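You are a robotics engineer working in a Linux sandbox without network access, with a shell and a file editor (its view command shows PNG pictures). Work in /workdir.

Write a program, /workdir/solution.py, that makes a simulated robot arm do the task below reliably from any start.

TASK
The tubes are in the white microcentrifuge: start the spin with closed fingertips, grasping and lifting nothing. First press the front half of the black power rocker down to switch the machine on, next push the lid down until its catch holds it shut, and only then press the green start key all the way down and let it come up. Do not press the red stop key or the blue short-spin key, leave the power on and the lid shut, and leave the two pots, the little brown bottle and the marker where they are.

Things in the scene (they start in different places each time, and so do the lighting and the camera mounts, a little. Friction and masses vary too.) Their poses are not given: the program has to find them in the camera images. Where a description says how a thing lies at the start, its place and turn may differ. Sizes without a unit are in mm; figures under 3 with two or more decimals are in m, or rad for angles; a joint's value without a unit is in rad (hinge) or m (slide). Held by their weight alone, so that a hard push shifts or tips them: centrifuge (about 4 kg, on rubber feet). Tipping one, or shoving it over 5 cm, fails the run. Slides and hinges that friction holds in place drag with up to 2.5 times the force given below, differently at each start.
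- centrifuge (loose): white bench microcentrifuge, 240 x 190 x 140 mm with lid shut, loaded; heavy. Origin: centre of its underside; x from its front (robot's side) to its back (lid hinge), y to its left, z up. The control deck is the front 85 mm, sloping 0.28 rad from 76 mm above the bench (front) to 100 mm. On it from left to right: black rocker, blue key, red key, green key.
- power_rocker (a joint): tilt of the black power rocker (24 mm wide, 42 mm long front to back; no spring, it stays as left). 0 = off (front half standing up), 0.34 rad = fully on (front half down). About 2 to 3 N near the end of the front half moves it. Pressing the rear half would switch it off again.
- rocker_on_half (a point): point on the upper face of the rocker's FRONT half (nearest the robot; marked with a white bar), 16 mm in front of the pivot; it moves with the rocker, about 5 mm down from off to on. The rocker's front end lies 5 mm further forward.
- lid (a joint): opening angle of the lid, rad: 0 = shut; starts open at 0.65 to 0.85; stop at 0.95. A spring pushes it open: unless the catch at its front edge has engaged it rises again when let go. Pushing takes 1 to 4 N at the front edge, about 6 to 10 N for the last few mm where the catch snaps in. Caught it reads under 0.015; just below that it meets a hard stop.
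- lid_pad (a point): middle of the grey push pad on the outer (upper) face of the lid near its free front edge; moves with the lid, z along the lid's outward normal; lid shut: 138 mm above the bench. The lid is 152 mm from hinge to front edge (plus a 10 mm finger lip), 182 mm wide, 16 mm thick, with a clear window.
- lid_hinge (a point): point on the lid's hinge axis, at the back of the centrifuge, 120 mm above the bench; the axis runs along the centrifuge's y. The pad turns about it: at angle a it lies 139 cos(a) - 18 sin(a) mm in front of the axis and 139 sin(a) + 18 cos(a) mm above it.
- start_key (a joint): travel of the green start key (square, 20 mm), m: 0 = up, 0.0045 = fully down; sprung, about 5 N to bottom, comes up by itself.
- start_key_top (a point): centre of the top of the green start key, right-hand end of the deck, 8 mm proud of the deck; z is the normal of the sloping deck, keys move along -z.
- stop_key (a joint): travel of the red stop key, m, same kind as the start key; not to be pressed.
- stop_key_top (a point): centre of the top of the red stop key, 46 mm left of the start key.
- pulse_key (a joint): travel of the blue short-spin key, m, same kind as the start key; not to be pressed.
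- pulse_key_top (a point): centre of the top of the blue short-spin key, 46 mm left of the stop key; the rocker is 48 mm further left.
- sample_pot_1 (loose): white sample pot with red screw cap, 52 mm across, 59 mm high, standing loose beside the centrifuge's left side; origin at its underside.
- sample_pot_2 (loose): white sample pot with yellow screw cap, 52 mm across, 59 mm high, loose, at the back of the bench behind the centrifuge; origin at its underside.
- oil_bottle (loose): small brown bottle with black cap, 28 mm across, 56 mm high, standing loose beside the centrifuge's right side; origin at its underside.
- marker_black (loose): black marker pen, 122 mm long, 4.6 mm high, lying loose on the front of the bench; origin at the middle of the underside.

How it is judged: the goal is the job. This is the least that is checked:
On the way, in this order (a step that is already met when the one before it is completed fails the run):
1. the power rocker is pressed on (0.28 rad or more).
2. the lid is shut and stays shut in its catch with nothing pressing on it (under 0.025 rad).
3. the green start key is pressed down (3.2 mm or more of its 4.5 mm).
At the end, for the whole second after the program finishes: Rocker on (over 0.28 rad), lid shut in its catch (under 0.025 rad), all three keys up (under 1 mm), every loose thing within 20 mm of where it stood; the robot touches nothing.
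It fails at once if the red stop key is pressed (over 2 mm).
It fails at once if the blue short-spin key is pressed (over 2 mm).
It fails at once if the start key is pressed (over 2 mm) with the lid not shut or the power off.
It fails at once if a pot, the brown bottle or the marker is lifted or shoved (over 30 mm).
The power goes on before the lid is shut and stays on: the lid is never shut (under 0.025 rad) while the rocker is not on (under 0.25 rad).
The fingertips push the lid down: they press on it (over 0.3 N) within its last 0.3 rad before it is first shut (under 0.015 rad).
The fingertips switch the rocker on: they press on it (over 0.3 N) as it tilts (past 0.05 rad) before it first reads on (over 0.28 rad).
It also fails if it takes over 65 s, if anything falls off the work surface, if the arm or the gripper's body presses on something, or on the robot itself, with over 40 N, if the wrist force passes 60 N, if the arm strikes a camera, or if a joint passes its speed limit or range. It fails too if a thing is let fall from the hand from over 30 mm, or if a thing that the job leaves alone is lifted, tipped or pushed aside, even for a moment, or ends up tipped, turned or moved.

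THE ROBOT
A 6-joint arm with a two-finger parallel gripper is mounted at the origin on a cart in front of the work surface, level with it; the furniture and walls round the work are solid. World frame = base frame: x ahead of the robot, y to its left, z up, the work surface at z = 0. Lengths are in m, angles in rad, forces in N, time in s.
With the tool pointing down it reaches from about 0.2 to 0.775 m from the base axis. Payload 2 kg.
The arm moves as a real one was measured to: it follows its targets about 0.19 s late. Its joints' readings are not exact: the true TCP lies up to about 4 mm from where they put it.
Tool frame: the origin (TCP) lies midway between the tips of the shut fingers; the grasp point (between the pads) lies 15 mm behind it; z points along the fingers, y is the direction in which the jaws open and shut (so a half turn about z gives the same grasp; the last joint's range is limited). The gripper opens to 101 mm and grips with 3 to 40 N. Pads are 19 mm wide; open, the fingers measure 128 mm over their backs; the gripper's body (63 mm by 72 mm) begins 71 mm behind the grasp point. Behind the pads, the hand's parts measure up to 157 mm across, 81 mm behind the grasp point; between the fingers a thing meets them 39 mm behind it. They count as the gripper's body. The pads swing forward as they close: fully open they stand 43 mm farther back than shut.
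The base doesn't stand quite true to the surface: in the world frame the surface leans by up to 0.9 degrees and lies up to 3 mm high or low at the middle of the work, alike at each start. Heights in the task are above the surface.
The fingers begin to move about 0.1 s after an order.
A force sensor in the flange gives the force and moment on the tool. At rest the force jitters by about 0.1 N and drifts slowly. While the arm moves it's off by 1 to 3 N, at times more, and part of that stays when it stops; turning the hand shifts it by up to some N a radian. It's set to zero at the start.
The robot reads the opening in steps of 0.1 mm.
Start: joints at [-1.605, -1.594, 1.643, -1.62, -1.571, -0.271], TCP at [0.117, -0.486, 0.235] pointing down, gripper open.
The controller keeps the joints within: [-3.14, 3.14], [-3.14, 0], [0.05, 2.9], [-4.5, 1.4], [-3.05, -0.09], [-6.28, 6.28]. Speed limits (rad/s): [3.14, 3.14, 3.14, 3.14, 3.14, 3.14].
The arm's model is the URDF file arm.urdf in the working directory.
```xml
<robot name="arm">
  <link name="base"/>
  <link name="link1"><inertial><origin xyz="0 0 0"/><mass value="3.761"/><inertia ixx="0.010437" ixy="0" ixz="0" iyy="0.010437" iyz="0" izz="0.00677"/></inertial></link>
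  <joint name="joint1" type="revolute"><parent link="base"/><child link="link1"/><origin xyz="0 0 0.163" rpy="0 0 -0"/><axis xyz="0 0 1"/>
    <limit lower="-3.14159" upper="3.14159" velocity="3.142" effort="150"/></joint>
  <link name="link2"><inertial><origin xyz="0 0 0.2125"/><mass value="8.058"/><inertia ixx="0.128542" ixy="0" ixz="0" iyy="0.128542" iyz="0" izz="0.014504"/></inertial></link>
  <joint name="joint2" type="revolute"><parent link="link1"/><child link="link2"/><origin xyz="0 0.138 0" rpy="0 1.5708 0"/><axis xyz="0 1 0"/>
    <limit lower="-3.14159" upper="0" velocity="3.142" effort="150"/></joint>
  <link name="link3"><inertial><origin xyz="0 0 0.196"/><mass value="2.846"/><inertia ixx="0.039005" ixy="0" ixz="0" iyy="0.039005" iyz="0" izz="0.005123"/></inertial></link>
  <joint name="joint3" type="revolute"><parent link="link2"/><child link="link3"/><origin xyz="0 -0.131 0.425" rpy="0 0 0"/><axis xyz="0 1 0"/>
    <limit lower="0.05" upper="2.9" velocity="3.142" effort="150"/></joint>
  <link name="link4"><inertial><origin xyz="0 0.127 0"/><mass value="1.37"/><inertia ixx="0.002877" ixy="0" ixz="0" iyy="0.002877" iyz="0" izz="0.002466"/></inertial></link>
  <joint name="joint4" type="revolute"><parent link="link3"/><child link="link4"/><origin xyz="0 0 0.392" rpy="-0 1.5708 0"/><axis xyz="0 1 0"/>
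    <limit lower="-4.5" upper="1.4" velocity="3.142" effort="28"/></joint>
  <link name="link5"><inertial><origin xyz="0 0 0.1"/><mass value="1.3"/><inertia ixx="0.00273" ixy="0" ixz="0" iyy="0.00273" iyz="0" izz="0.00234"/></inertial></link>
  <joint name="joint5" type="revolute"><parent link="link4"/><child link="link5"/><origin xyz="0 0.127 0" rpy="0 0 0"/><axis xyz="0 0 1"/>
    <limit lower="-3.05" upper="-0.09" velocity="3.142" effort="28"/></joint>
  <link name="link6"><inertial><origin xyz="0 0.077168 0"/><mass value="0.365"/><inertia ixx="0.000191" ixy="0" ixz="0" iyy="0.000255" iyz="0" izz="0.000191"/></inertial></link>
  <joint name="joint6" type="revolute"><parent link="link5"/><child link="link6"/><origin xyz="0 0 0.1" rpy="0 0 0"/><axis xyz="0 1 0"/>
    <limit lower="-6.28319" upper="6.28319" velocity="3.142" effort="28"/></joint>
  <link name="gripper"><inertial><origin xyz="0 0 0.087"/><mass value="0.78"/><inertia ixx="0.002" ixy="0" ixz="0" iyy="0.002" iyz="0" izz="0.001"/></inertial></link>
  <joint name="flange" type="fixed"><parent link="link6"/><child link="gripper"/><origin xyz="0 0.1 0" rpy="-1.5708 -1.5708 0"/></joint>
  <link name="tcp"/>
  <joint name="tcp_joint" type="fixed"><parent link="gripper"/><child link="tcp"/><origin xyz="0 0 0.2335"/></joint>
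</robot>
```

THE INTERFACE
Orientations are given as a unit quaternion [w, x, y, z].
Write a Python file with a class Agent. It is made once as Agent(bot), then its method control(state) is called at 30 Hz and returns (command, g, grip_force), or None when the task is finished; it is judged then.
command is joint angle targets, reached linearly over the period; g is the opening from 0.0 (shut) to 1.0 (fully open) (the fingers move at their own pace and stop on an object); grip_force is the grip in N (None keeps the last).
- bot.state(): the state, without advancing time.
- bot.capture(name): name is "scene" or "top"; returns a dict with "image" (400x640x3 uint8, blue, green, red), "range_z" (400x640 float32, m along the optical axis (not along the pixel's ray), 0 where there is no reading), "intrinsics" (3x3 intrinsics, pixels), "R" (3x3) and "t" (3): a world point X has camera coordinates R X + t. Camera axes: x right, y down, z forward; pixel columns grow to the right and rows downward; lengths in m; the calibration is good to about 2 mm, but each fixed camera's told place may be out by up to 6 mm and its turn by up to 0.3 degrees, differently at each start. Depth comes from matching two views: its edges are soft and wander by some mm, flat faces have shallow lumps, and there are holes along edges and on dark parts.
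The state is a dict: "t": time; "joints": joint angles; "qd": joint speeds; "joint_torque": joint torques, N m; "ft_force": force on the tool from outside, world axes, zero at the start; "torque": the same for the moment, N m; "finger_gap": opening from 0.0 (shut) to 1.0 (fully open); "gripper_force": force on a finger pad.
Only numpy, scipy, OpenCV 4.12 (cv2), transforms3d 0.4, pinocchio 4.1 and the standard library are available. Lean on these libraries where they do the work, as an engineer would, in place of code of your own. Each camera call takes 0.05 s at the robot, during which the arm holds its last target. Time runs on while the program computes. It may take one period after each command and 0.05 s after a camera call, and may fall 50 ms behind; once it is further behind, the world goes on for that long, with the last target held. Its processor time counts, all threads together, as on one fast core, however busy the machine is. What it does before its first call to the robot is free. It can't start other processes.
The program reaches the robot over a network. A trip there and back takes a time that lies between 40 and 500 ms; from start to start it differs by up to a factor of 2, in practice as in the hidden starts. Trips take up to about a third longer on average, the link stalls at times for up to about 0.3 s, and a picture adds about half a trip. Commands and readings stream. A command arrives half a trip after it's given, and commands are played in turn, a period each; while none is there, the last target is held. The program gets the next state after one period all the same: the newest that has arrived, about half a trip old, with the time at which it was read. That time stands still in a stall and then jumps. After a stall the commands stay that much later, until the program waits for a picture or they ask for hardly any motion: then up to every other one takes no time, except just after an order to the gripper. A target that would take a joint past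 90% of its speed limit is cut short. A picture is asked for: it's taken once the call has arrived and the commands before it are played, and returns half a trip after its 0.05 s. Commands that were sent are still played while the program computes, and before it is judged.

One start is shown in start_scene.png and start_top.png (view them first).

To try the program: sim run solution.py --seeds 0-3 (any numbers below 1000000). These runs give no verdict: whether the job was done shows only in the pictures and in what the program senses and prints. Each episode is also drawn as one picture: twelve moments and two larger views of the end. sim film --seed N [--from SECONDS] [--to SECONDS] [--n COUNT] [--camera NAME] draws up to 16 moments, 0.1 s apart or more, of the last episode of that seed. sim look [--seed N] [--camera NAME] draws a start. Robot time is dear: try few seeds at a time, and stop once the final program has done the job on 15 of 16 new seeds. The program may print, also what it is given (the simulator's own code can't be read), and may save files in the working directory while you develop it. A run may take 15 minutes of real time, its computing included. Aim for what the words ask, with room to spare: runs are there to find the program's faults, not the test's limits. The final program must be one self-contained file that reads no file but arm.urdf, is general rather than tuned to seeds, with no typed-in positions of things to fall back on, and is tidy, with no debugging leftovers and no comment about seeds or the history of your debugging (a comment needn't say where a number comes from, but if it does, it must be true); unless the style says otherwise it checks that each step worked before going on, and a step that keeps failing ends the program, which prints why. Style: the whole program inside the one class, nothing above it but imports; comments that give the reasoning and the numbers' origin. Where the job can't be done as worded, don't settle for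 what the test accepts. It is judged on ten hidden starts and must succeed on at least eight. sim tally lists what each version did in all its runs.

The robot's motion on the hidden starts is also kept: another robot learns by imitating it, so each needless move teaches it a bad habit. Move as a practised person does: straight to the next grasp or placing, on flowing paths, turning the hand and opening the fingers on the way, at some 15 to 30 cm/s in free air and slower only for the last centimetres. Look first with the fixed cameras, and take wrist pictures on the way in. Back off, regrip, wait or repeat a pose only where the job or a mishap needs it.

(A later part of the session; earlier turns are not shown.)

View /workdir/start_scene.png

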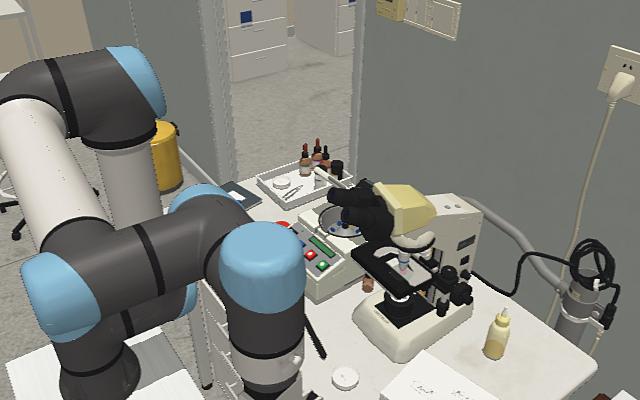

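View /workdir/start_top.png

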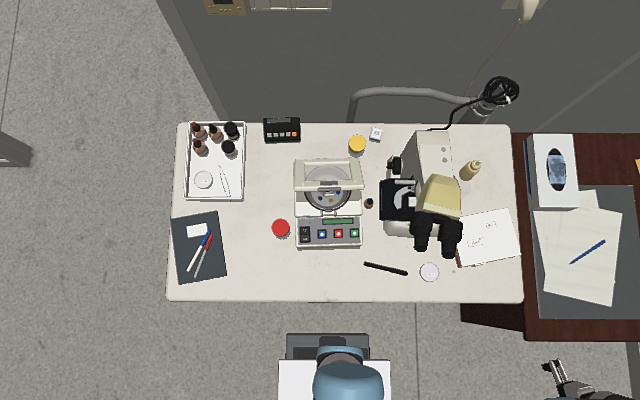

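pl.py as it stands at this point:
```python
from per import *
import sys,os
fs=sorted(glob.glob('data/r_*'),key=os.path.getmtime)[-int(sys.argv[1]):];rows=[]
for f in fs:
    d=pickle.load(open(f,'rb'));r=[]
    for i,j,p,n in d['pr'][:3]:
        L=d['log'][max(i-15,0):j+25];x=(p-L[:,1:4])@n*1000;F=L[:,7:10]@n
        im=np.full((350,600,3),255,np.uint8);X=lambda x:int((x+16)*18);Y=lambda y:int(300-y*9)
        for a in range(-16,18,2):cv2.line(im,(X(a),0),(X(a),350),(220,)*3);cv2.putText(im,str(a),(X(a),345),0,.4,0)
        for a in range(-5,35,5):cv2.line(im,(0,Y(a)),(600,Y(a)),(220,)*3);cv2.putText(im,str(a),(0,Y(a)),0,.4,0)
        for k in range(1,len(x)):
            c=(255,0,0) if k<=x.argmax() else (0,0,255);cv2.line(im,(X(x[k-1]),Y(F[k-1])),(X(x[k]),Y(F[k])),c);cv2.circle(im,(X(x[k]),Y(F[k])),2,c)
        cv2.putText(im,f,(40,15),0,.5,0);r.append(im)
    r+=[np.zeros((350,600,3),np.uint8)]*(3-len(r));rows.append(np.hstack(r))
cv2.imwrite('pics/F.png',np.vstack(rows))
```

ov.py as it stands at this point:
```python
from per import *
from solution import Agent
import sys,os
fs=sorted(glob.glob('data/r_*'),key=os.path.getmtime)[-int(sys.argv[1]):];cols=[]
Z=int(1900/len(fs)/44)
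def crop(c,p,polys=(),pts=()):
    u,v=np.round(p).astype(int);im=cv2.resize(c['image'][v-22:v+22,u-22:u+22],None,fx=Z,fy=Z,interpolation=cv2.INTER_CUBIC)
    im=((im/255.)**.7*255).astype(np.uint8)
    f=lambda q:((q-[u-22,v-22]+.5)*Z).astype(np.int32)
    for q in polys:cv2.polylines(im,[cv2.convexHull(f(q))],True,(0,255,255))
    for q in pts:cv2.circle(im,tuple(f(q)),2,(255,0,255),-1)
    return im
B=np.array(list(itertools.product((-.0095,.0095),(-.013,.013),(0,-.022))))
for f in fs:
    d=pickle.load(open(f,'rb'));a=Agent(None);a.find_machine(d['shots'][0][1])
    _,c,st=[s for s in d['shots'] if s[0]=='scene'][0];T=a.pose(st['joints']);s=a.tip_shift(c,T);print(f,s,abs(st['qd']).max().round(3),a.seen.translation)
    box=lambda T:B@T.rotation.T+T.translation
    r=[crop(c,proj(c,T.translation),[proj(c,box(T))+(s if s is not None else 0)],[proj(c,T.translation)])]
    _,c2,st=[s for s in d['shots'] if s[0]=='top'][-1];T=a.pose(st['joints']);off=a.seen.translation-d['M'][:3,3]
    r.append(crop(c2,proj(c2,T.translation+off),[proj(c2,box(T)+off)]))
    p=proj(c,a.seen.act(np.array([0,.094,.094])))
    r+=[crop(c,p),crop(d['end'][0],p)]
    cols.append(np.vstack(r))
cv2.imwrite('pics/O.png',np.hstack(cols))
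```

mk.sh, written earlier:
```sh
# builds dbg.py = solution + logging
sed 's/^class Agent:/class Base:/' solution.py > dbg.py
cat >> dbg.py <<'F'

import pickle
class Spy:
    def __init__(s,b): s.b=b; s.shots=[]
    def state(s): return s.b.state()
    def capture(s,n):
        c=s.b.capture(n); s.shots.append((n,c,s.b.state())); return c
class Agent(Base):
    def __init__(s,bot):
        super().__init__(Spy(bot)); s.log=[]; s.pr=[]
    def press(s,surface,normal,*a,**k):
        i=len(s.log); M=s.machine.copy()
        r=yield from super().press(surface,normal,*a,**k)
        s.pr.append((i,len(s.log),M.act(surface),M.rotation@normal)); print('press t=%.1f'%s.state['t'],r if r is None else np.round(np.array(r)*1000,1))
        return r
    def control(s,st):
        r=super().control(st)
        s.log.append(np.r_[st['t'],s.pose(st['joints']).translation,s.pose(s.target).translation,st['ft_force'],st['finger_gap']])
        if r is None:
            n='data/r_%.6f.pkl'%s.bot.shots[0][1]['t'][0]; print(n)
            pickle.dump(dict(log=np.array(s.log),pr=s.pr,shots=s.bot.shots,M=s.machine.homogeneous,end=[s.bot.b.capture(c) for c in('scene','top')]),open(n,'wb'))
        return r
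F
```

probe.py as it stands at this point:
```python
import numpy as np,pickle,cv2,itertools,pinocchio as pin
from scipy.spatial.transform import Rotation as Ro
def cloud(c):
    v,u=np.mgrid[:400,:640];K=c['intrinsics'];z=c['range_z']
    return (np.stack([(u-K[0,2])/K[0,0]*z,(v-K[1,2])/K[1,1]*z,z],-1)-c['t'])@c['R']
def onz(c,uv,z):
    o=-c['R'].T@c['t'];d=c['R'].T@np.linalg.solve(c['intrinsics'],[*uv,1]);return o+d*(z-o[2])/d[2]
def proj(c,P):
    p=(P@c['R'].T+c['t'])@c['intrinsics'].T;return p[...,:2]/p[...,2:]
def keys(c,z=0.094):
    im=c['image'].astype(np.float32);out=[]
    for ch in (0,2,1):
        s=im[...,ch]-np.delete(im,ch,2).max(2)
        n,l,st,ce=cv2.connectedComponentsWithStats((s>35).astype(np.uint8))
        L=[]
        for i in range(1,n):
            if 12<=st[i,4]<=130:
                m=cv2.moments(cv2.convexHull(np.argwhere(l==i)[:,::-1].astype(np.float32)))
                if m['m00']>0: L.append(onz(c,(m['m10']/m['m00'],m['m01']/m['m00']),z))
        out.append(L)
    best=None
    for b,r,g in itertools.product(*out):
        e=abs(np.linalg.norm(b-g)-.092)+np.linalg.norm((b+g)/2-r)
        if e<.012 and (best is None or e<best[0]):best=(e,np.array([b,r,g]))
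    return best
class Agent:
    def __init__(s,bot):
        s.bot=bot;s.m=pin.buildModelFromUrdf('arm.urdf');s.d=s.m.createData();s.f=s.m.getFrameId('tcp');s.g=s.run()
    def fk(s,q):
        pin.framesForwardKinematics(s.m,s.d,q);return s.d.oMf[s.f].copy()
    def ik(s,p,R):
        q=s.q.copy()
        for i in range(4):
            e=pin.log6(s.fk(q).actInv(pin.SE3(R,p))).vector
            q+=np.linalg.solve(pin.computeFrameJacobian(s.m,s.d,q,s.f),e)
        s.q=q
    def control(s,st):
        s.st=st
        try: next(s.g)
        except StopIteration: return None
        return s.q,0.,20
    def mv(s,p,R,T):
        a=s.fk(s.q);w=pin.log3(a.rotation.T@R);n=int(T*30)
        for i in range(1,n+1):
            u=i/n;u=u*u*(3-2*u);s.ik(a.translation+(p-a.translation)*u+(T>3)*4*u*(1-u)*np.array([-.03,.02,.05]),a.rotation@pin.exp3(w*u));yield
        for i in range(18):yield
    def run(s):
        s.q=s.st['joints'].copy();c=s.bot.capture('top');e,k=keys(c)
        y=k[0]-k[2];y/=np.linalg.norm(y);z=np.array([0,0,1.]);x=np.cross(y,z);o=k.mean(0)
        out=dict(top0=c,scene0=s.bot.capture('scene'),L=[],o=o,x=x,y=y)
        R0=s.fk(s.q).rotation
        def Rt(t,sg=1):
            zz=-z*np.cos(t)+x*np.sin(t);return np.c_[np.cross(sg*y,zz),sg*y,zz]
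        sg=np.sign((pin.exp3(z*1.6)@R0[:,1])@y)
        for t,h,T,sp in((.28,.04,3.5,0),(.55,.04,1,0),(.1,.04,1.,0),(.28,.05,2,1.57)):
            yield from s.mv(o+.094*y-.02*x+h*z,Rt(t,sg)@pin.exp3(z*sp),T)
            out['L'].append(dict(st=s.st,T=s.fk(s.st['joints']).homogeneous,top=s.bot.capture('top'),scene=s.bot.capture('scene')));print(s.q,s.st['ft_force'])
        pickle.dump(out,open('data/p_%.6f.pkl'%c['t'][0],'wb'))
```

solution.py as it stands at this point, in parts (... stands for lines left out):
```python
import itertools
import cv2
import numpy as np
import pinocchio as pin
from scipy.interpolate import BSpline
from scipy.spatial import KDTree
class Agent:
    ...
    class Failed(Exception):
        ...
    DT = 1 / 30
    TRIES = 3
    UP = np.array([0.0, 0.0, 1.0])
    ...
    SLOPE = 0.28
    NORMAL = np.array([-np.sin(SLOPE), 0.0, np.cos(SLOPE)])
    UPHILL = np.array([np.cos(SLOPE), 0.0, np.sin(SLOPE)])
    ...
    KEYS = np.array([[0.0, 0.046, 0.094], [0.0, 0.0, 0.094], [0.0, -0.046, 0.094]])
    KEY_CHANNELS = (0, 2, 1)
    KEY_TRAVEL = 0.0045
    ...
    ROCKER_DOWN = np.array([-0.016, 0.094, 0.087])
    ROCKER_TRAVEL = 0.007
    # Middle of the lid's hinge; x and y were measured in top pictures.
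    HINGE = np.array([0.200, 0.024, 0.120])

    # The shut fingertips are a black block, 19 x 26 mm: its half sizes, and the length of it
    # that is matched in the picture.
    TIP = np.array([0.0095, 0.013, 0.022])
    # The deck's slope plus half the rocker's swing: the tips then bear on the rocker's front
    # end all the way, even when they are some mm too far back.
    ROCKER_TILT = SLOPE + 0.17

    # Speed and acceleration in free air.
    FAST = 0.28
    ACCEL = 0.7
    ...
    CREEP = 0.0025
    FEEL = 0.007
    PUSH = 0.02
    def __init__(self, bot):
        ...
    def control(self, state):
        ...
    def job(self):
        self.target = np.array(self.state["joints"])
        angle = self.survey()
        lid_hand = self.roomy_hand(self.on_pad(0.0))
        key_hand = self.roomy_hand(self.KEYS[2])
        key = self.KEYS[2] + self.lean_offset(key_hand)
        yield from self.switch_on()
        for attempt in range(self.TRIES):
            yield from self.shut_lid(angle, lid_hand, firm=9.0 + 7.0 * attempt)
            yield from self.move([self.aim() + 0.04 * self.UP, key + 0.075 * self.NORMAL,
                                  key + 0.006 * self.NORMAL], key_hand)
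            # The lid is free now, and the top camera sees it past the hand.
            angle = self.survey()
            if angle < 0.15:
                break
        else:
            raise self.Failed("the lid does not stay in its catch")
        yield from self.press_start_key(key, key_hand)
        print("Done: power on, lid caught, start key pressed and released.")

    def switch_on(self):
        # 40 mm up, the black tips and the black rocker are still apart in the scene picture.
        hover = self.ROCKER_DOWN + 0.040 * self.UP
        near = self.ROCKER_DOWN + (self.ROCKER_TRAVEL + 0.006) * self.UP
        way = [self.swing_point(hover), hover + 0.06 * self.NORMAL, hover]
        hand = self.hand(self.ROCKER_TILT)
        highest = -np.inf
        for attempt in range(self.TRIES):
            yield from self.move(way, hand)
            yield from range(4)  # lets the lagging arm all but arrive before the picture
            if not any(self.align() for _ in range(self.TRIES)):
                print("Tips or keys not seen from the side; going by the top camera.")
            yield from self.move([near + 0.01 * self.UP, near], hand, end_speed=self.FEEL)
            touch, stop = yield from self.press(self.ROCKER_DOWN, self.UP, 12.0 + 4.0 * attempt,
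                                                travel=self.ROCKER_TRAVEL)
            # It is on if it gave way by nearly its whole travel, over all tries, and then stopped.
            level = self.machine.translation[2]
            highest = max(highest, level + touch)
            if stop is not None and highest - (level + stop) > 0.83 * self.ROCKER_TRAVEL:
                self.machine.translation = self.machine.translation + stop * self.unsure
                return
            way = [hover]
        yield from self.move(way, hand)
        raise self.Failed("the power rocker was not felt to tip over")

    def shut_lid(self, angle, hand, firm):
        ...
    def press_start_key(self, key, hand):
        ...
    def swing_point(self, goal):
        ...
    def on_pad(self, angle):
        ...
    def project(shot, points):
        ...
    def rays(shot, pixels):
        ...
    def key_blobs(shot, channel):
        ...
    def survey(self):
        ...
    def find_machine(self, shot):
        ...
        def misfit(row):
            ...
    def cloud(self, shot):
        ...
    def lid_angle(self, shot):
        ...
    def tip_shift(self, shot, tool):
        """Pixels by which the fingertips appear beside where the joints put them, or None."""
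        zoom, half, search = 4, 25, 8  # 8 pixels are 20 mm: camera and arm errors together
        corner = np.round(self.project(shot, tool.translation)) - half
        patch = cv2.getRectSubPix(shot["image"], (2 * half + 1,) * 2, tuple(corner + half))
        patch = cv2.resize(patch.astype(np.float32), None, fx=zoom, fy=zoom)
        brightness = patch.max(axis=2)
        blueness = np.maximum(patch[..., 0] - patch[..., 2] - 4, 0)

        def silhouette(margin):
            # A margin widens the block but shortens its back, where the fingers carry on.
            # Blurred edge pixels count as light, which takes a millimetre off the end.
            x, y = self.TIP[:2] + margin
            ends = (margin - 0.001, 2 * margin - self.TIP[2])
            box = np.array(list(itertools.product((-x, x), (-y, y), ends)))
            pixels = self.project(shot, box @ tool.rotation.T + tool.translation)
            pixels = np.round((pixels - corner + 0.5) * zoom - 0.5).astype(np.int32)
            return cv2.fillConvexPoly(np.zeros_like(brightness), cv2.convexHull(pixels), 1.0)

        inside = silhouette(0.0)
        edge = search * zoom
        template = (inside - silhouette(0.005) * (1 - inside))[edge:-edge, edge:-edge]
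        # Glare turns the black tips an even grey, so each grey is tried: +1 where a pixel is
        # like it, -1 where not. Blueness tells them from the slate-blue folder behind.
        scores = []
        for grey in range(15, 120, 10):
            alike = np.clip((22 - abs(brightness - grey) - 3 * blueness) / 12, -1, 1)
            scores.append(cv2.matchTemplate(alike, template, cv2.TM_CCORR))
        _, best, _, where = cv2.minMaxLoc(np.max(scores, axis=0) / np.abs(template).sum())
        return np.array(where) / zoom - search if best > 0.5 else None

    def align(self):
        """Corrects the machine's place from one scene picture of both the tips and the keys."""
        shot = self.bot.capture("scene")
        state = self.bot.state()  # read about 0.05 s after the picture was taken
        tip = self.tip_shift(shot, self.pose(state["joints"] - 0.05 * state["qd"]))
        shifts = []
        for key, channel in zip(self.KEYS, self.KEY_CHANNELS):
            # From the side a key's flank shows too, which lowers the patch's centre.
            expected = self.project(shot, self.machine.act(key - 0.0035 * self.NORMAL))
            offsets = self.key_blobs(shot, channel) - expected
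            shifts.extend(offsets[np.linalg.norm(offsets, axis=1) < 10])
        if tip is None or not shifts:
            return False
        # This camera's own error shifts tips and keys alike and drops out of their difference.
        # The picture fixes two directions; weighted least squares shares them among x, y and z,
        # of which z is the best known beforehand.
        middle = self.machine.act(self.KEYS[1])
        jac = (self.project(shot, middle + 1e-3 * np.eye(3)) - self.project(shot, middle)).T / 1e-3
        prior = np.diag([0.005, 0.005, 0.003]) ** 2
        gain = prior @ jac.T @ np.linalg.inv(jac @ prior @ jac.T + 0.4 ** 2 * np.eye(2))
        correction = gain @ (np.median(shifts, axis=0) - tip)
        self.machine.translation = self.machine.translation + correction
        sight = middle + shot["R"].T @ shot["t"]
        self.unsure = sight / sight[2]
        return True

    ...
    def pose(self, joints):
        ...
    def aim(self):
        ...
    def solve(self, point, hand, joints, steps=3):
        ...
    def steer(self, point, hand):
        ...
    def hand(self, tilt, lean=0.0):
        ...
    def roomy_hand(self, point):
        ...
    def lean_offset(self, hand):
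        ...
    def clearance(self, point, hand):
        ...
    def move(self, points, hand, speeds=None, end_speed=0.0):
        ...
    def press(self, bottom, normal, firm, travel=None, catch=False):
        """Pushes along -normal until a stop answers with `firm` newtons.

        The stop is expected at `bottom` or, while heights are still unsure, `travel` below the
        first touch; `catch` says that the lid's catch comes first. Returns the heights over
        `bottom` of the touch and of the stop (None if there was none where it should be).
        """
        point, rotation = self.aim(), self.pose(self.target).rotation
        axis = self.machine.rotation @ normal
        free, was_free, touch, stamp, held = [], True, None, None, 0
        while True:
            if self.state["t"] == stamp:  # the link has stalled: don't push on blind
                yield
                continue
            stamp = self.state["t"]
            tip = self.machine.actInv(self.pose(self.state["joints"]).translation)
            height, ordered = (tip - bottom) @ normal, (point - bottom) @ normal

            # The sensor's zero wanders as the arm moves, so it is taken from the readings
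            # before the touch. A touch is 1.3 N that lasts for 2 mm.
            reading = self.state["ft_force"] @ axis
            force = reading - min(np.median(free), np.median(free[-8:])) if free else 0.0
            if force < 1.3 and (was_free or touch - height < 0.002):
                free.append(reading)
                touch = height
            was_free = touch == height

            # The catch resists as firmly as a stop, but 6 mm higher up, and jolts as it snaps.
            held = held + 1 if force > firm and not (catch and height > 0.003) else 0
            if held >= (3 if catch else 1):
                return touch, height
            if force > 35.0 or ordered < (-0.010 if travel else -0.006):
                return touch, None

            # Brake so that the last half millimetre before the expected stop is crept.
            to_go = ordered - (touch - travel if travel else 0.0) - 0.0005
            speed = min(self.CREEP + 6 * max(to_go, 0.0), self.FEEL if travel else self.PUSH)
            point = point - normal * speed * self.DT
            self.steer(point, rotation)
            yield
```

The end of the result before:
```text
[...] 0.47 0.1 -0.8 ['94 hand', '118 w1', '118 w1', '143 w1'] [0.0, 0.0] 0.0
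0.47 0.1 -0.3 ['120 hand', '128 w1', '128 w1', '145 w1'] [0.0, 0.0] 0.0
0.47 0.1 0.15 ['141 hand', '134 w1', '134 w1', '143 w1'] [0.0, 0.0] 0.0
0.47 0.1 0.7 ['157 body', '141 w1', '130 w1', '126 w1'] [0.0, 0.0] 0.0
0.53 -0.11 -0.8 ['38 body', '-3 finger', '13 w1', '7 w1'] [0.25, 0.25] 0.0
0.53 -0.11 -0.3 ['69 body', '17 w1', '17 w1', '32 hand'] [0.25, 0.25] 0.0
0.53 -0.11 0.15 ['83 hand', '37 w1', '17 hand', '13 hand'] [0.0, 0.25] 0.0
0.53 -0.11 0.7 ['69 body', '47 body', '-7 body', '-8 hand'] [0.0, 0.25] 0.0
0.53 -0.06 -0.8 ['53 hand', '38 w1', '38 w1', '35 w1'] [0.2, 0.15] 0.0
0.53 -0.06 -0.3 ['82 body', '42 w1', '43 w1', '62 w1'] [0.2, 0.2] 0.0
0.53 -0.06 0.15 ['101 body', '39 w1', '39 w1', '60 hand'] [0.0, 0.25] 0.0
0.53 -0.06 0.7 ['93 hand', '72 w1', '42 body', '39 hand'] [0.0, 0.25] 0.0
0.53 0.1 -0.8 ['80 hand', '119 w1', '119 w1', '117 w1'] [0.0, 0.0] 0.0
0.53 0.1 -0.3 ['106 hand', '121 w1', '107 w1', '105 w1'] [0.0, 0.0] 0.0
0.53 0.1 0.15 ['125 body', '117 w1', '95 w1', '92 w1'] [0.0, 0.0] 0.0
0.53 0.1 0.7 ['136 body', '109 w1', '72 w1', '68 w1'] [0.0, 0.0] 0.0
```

```bash
cd /workdir; python3 - <<'E'
s=open('mk.sh').read()
s=s.replace("    def control(s,st):","""    def roomy_hand(s,p):
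        h=super().roomy_hand(p); print('lean %.2f room %.3f'%(abs(h[:,1]@s.machine.rotation@s.NORMAL),s.clearance(p,h)),s.machine.act(p).round(3)); return h
    def control(s,st):""")
open('mk.sh','w').write(s)
E
sh mk.sh; sim run dbg.py --seeds 37,43,56,60,65; python3 pl.py 5; python3 ov.py 5
```

View /workdir/pics/F.png

View /workdir/pics/O.png

```text
seed 37: ran (15.88 s)
  peaks (forces smoothed over 0.04 s; joint_speed as a share of its limit): {'wrist_N': 25.0, 'joint_speed': 0.3}
  printed:
    lid 0.7103432335660772
    lean 0.00 room 0.079 [ 0.549 -0.016  0.141]
    lean 0.15 room 0.040 [ 0.493 -0.097  0.094]
    align True [-6.7 -3.5 -2.7]
    press t=6.1 [8.4 0.9]
    press t=10.6 [ 9.3 -0.7]
    lid 0.025869753940345477
    press t=13.6 [ 3.4 -1.1]
    Done: power on, lid caught, start key pressed and released.
    data/r_0.054479.pkl
seed 43: ran (16.23 s)
  peaks (forces smoothed over 0.04 s; joint_speed as a share of its limit): {'wrist_N': 25.43, 'joint_speed': 0.29}
  printed:
    lid 0.7859146015433058
    lean 0.00 room 0.063 [0.559 0.044 0.141]
    lean 0.25 room 0.038 [ 0.533 -0.052  0.094]
    align True [-1.5 -5.3 -2.2]
    press t=6.5 [ 6.9 -0.5]
    press t=11.1 [10.1 -0.2]
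    lid 0.024100883880047275
    press t=13.9 [ 4.2 -0.6]
    Done: power on, lid caught, start key pressed and released.
    data/r_0.072450.pkl
seed 56: ran (17.17 s)
  peaks (forces smoothed over 0.04 s; joint_speed as a share of its limit): {'wrist_N': 24.98, 'joint_speed': 0.33}
  printed:
    lid 0.7855673705462488
    lean 0.00 room 0.105 [0.52  0.08  0.141]
    lean 0.00 room 0.060 [ 0.494 -0.016  0.094]
    align False [0. 0. 0.]
    align False [0. 0. 0.]
    align False [0. 0. 0.]
    Tips or keys not seen from the side; going by the top camera.
    press t=7.0 [ 5.5 -2.1]
    press t=12.1 [50.4 -1.4]
    lid 0.026618250434467944
    press t=14.9 [ 3.6 -0.3]
    Done: power on, lid caught, start key pressed and released.
    data/r_0.057859.pkl
seed 60: ran (15.98 s)
  peaks (forces smoothed over 0.04 s; joint_speed as a share of its limit): {'wrist_N': 23.11, 'joint_speed': 0.34}
  printed:
    lid 0.8346409433148552
    lean 0.00 room 0.071 [ 0.518 -0.054  0.141]
    lean 0.00 room 0.054 [ 0.435 -0.108  0.094]
    align True [-7.9 -0.8 -1.9]
    press t=6.3 [7.5 0. ]
    press t=11.2 [ 9.5 -0.5]
    lid 0.060013034676281066
    press t=13.7 [4.5 0. ]
    Done: power on, lid caught, start key pressed and released.
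    data/r_0.062438.pkl
seed 65: ran (17.12 s)
  peaks (forces smoothed over 0.04 s; joint_speed as a share of its limit): {'wrist_N': 21.9, 'joint_speed': 0.33}
  printed:
    lid 0.8584471873380541
    lean 0.00 room 0.066 [ 0.56  -0.014  0.141]
    lean 0.00 room 0.107 [ 0.463 -0.03   0.094]
    align True [-3.4 -4.1 -2.3]
    press t=6.8 [8.5 1. ]
    press t=11.8 [ 8.3 -1.4]
    lid 0.004131431353159909
    press t=14.7 [ 3.6 -0.9]
    Done: power on, lid caught, start key pressed and released.
    data/r_0.055335.pkl
seed 37 drawn, picture: /workdir/pics/film_28_37.png
seed 43 drawn, picture: /workdir/pics/film_28_43.png
seed 56 drawn, picture: /workdir/pics/film_28_56.png
seed 60 drawn, picture: /workdir/pics/film_28_60.png
seed 65 drawn, picture: /workdir/pics/film_28_65.png
5 run
data/r_0.054479.pkl [ 1.75 -0.5 ] 0.08 [ 0.4847 -0.052   0.    ]
data/r_0.057859.pkl None 0.132 [0.471  0.0244 0.    ]
data/r_0.072450.pkl [-0.75 -5.5 ] 0.127 [ 0.51   -0.0118  0.    ]
data/r_0.062438.pkl [0.75 0.25] 0.02 [ 0.4442 -0.0634  0.    ]
data/r_0.055335.pkl [-2.25 -3.25] 0.048 [0.4894 0.0071 0.    ]
```

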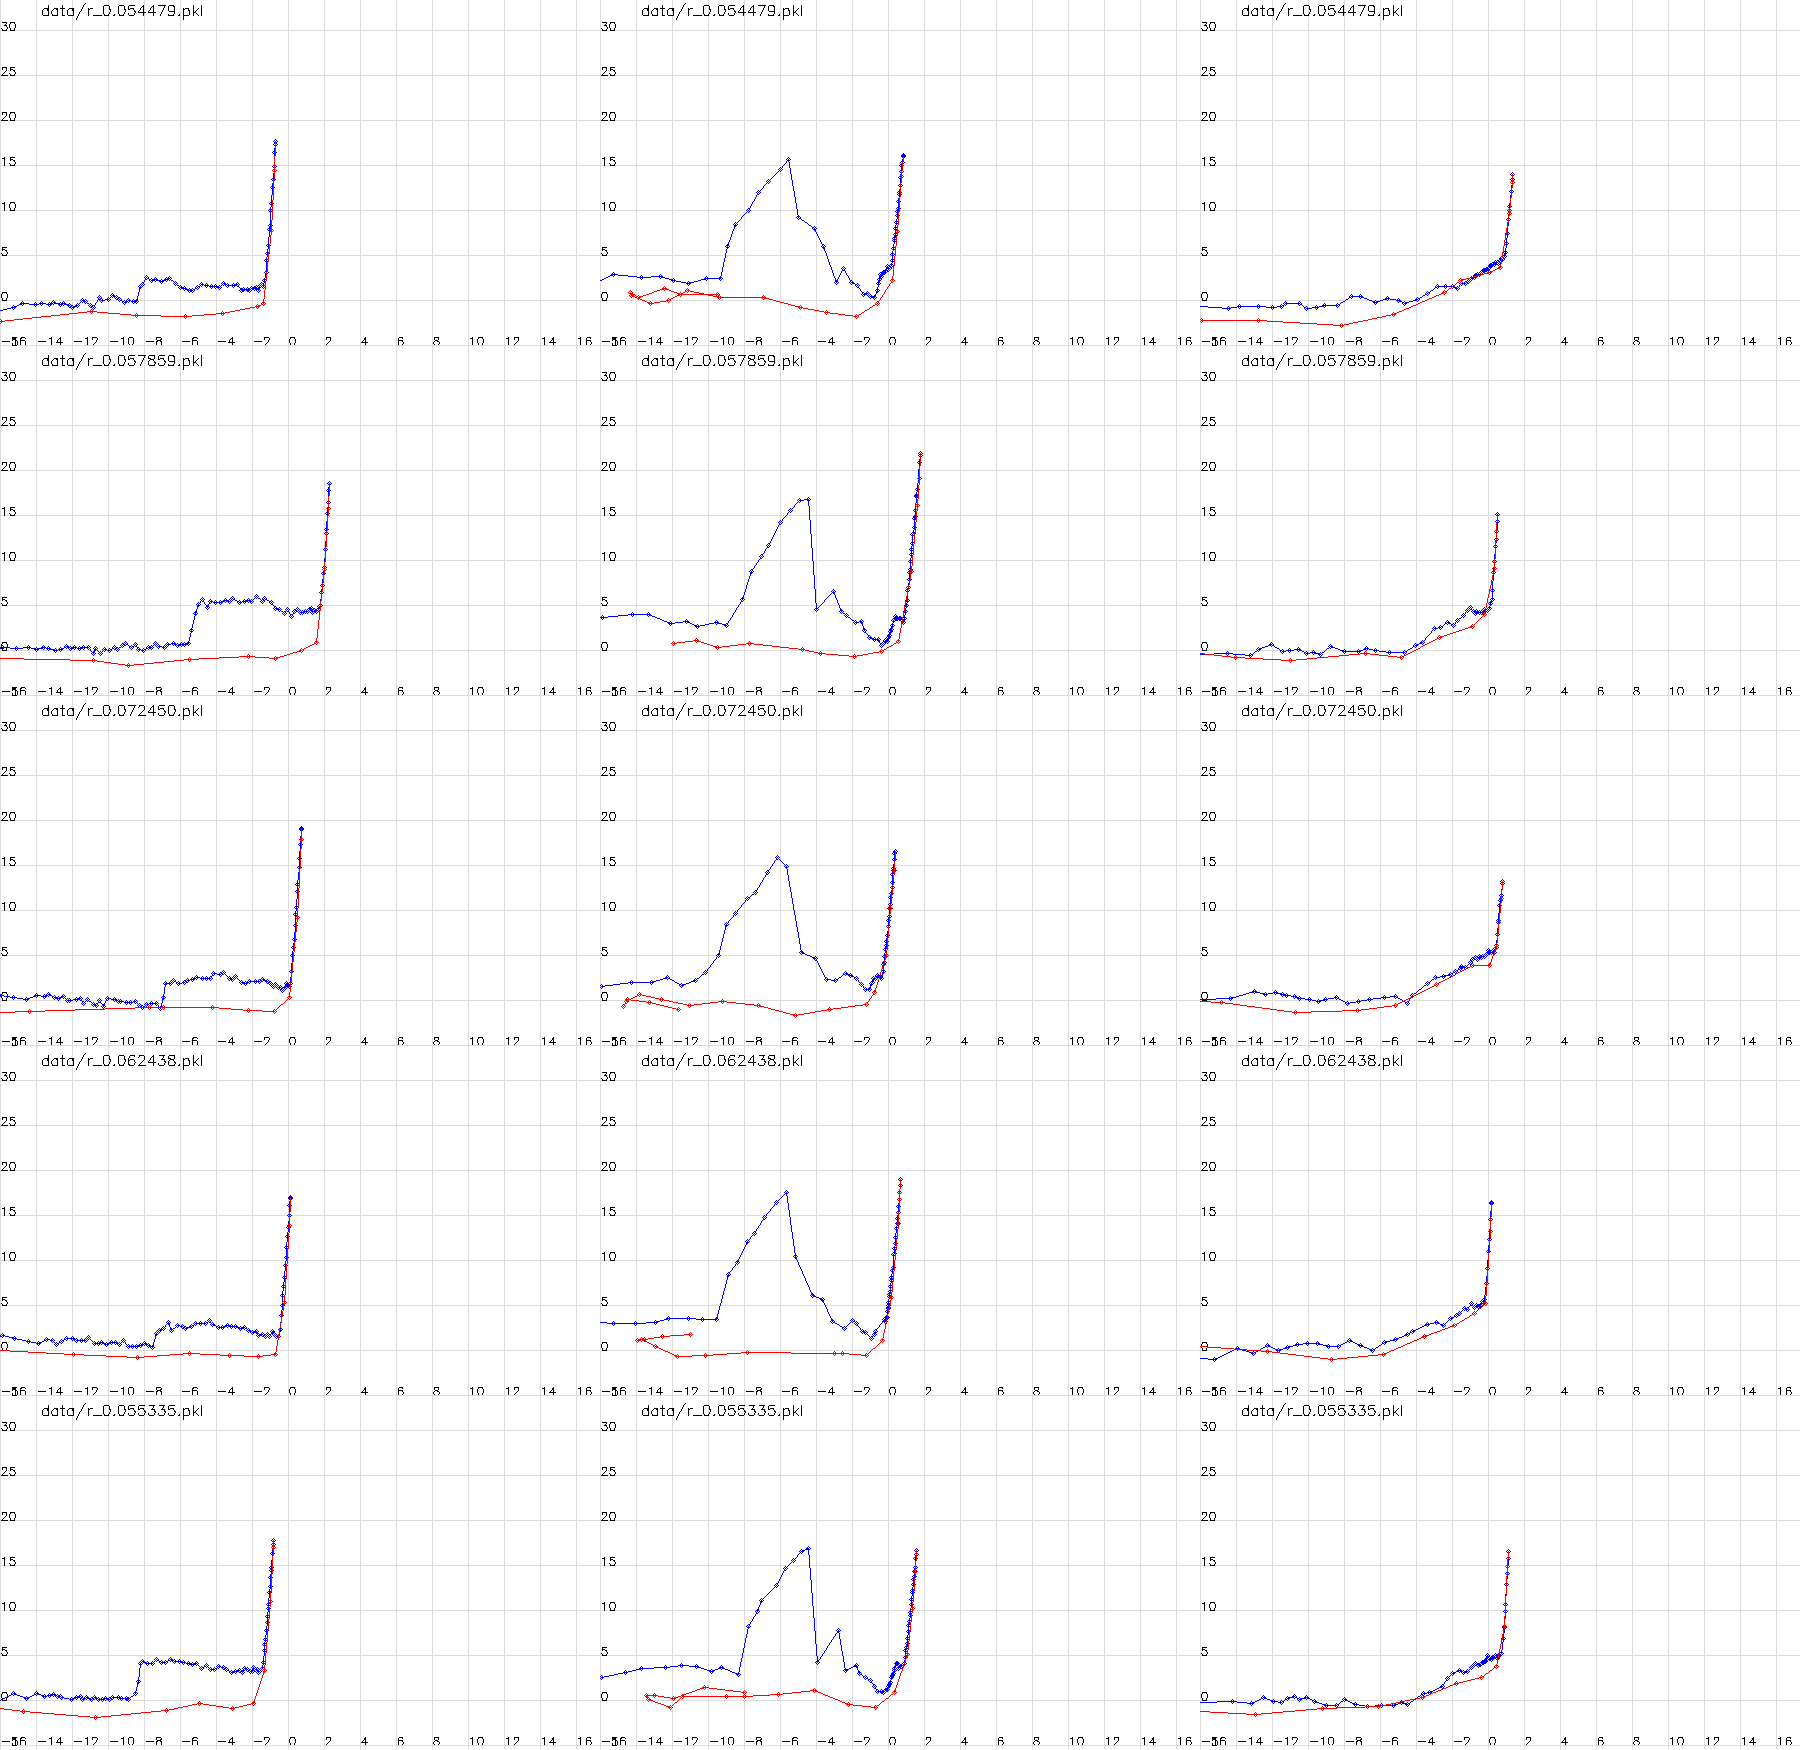

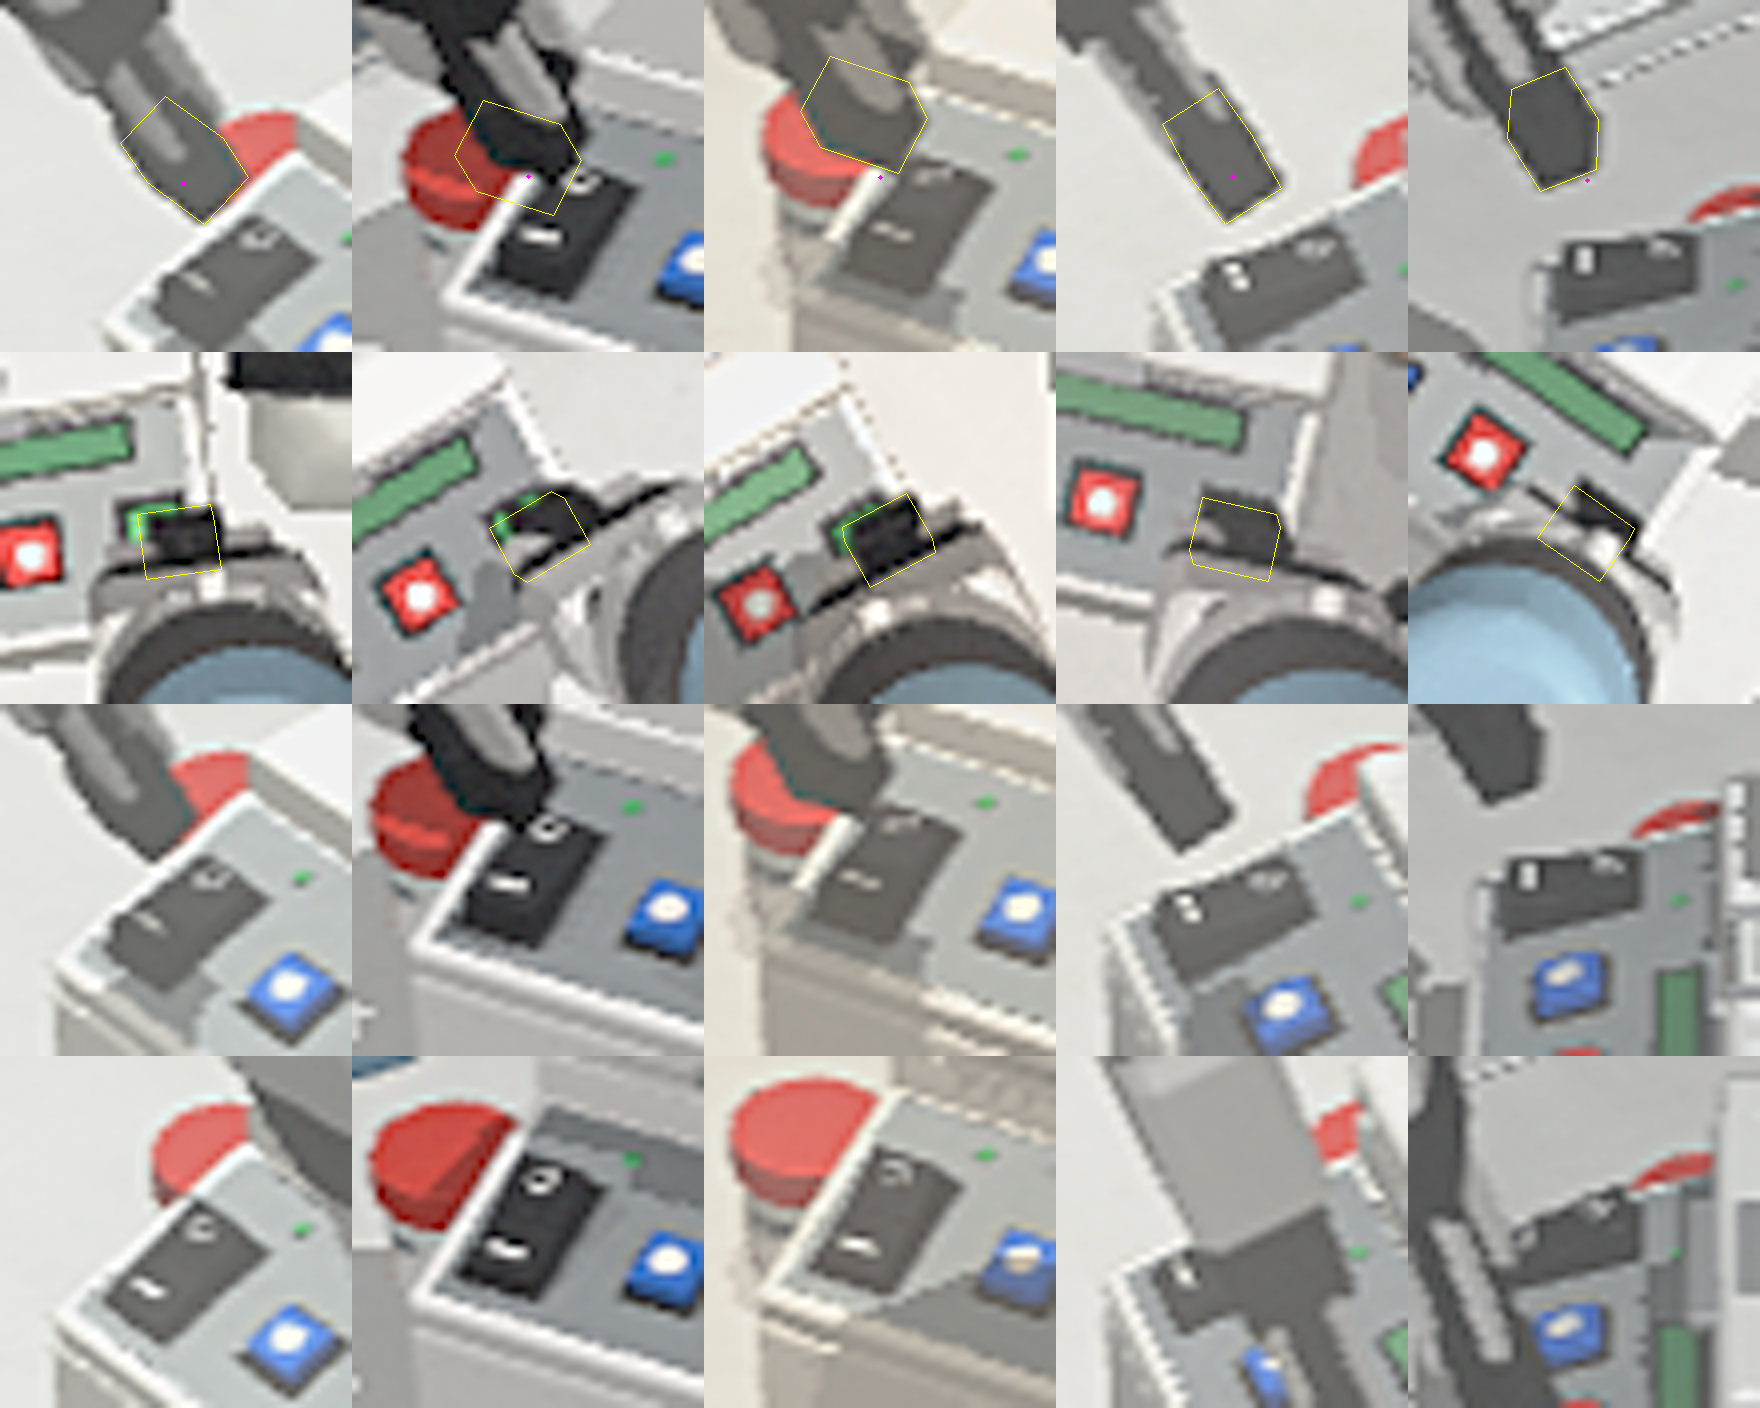

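```bash
cd /workdir; cp s3.py s2.py; python3 - <<'E'
s=open('solution.py').read()
def R(a,b):
    global s
    assert s.count(a)==1,a
    s=s.replace(a,b)
def B(a,b,new):
    global s
    i=s.index(a);j=s.index(b,i);s=s[:i]+new+s[j:]
R("# 40 mm up,","# 50 mm up,");R("0.040 * self.UP","0.050 * self.UP")
R("hover + 0.06 * self.NORMAL","hover + 0.05 * self.NORMAL")
R("0.013, 0.022]","0.013, 0.012]")
B("        def silhouette","        # Glare",'''        def silhouette(margin, length):
            x, y = self.TIP[:2] + margin
            # Blurred edge pixels don't count as finger, which takes a millimetre off the end.
            box = np.array(list(itertools.product((-x, x), (-y, y), (margin - 0.001, -length))))
            pixels = self.project(shot, box @ tool.rotation.T + tool.translation)
            pixels = np.round((pixels - corner + 0.5) * zoom - 0.5).astype(np.int32)
            return cv2.fillConvexPoly(np.zeros_like(brightness), cv2.convexHull(pixels), 1.0)

        # The tips, and a rim of background round them except where the fingers carry on.
        rim = silhouette(0.005, self.TIP[2]) * (1 - silhouette(0.0, 0.04))
        edge = search * zoom
        template = (silhouette(0.0, self.TIP[2]) - rim)[edge:-edge, edge:-edge]
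''')
R("A touch is 1.3 N that lasts for 2 mm.","A touch is a rise of 1.2 N, half of which lasts for 1.5 mm.")
R("if force < 1.3 and (was_free or touch - height < 0.002):","if (was_free and force < 1.2) or (force < 0.6 and touch - height < 0.0015):")
B("        highest = -np.inf\n","        for attempt","")
B("            # It is on if","                self.machine.translation =",'''            # It is on if it gave way by nearly its whole travel and then stopped. A repeated,
            # harder push may find it down already, and then the stop's height tells.
            if stop is not None and (touch - stop > 0.85 * self.ROCKER_TRAVEL
                                     or (attempt > 0 and abs(stop) < 0.0025)):
''')
open('solution.py','w').write(s)
E
sed 's/        return np.array(where) \/ zoom/        print(round(best,2),end=" ");return np.array(where) \/ zoom/' solution.py > s3.py
head -5 cmp.py > cmp2.py; cat >> cmp2.py <<'E'
    o=[]
    for i,j,p,n in d['pr'][::2]:
      for k in (1,.7):
        L=d['log'][i:j+1];free=[];wf=True
        for h,r in zip((L[:,1:4]-p)@n,L[:,7:10]@n*k):
            F=r-min(np.median(free),np.median(free[-8:])) if free else 0
            if (wf and F<1.2) or (F<.6 and touch-h<.0015):free.append(r);touch=h
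            wf=touch==h
        o.append(touch-h)
    print('      travel',(np.array(o)*1e3).round(1))
E
python3 cmp2.py
```

```text
0.78 0.89 data/r_0.026955.pkl [-2.25 -4.  ] [-2.25 -4.  ] 0.022
      travel [7.4 7.4 5.2 3.3]
0.82 0.92 data/r_0.036530.pkl [-0.75 -3.75] [-1. -4.] 0.02
      travel [7.5 7.5 4.9 4.4]
0.9 0.92 data/r_0.038686.pkl [ 0.75 -0.75] [ 0.75 -0.75] 0.019
      travel [7.5 7.5 5.1 3.1]
0.9 0.91 data/r_0.042471.pkl [-1.25 -1.25] [-1.  -1.5] 0.02
      travel [7.4 7.4 4.9 4.9]
0.84 0.87 data/r_0.051654.pkl [-2.75  0.  ] [-2.75  0.  ] 0.02
      travel [7.4 7.4 4.5 4.5]
0.68 0.81 data/r_0.054479.pkl [ 1.75 -0.5 ] [ 1.75 -0.5 ] 0.021
      travel [7.6 7.6 4.5 4.5]
0.75 0.88 data/r_0.054681.pkl [ 0. -5.] [ 0. -5.] 0.022
      travel [7.6 7.6 4.1 3.3]
0.91 0.93 data/r_0.055335.pkl [-2.25 -3.25] [-2.25 -3.25] 0.022
      travel [7.5 7.5 5.4 4.1]
0.48 0.58 data/r_0.057859.pkl None [ 1. -4.] 0.02
      travel [7.6 7.6 4.  4. ]
0.83 0.92 data/r_0.062438.pkl [0.75 0.25] [0.75 0.25] 0.022
      travel [7.5 7.3 5.1 4.2]
0.81 0.93 data/r_0.065198.pkl [ 0.25 -3.  ] [ 0.25 -3.  ] 0.021
      travel [7.3 6.8 9.8 3.7]
0.8 0.88 data/r_0.067272.pkl [-1. -1.] [-1.25 -1.25] 0.02
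      travel [7.5 7.5 5.2 5.2]
0.83 0.92 data/r_0.068886.pkl [-3.   -1.75] [-3.25 -2.  ] 0.021
      travel [7.5 7.5 4.9 4.4]
0.9 0.93 data/r_0.070036.pkl [-0.75 -4.25] [-0.75 -4.25] 0.02
      travel [6.8 6.7]
0.55 0.64 data/r_0.072450.pkl [-0.75 -5.5 ] [-0.75 -5.5 ] 0.021
      travel [7.5 7.5 4.7 4.7]
0.79 0.9 data/r_0.077875.pkl [-2.5 -3.5] [-2.5 -3.5] 0.02
      travel [7.5 7.3 5.3 4.7]
0.87 0.91 data/r_0.079147.pkl [-1.   -1.25] [-1.  -1.5] 0.022
      travel [7.7 7.7 4.7 3.7]
0.82 0.94 data/r_0.080201.pkl [-0.5 -2. ] [-0.5 -2. ] 0.019
      travel [17.   7.2  5.5  4.7]
0.69 0.81 data/r_0.109453.pkl [ 2.  -2.5] [ 2.   -2.75] 0.02
      travel [7.5 7.5 5.  4.5]
```

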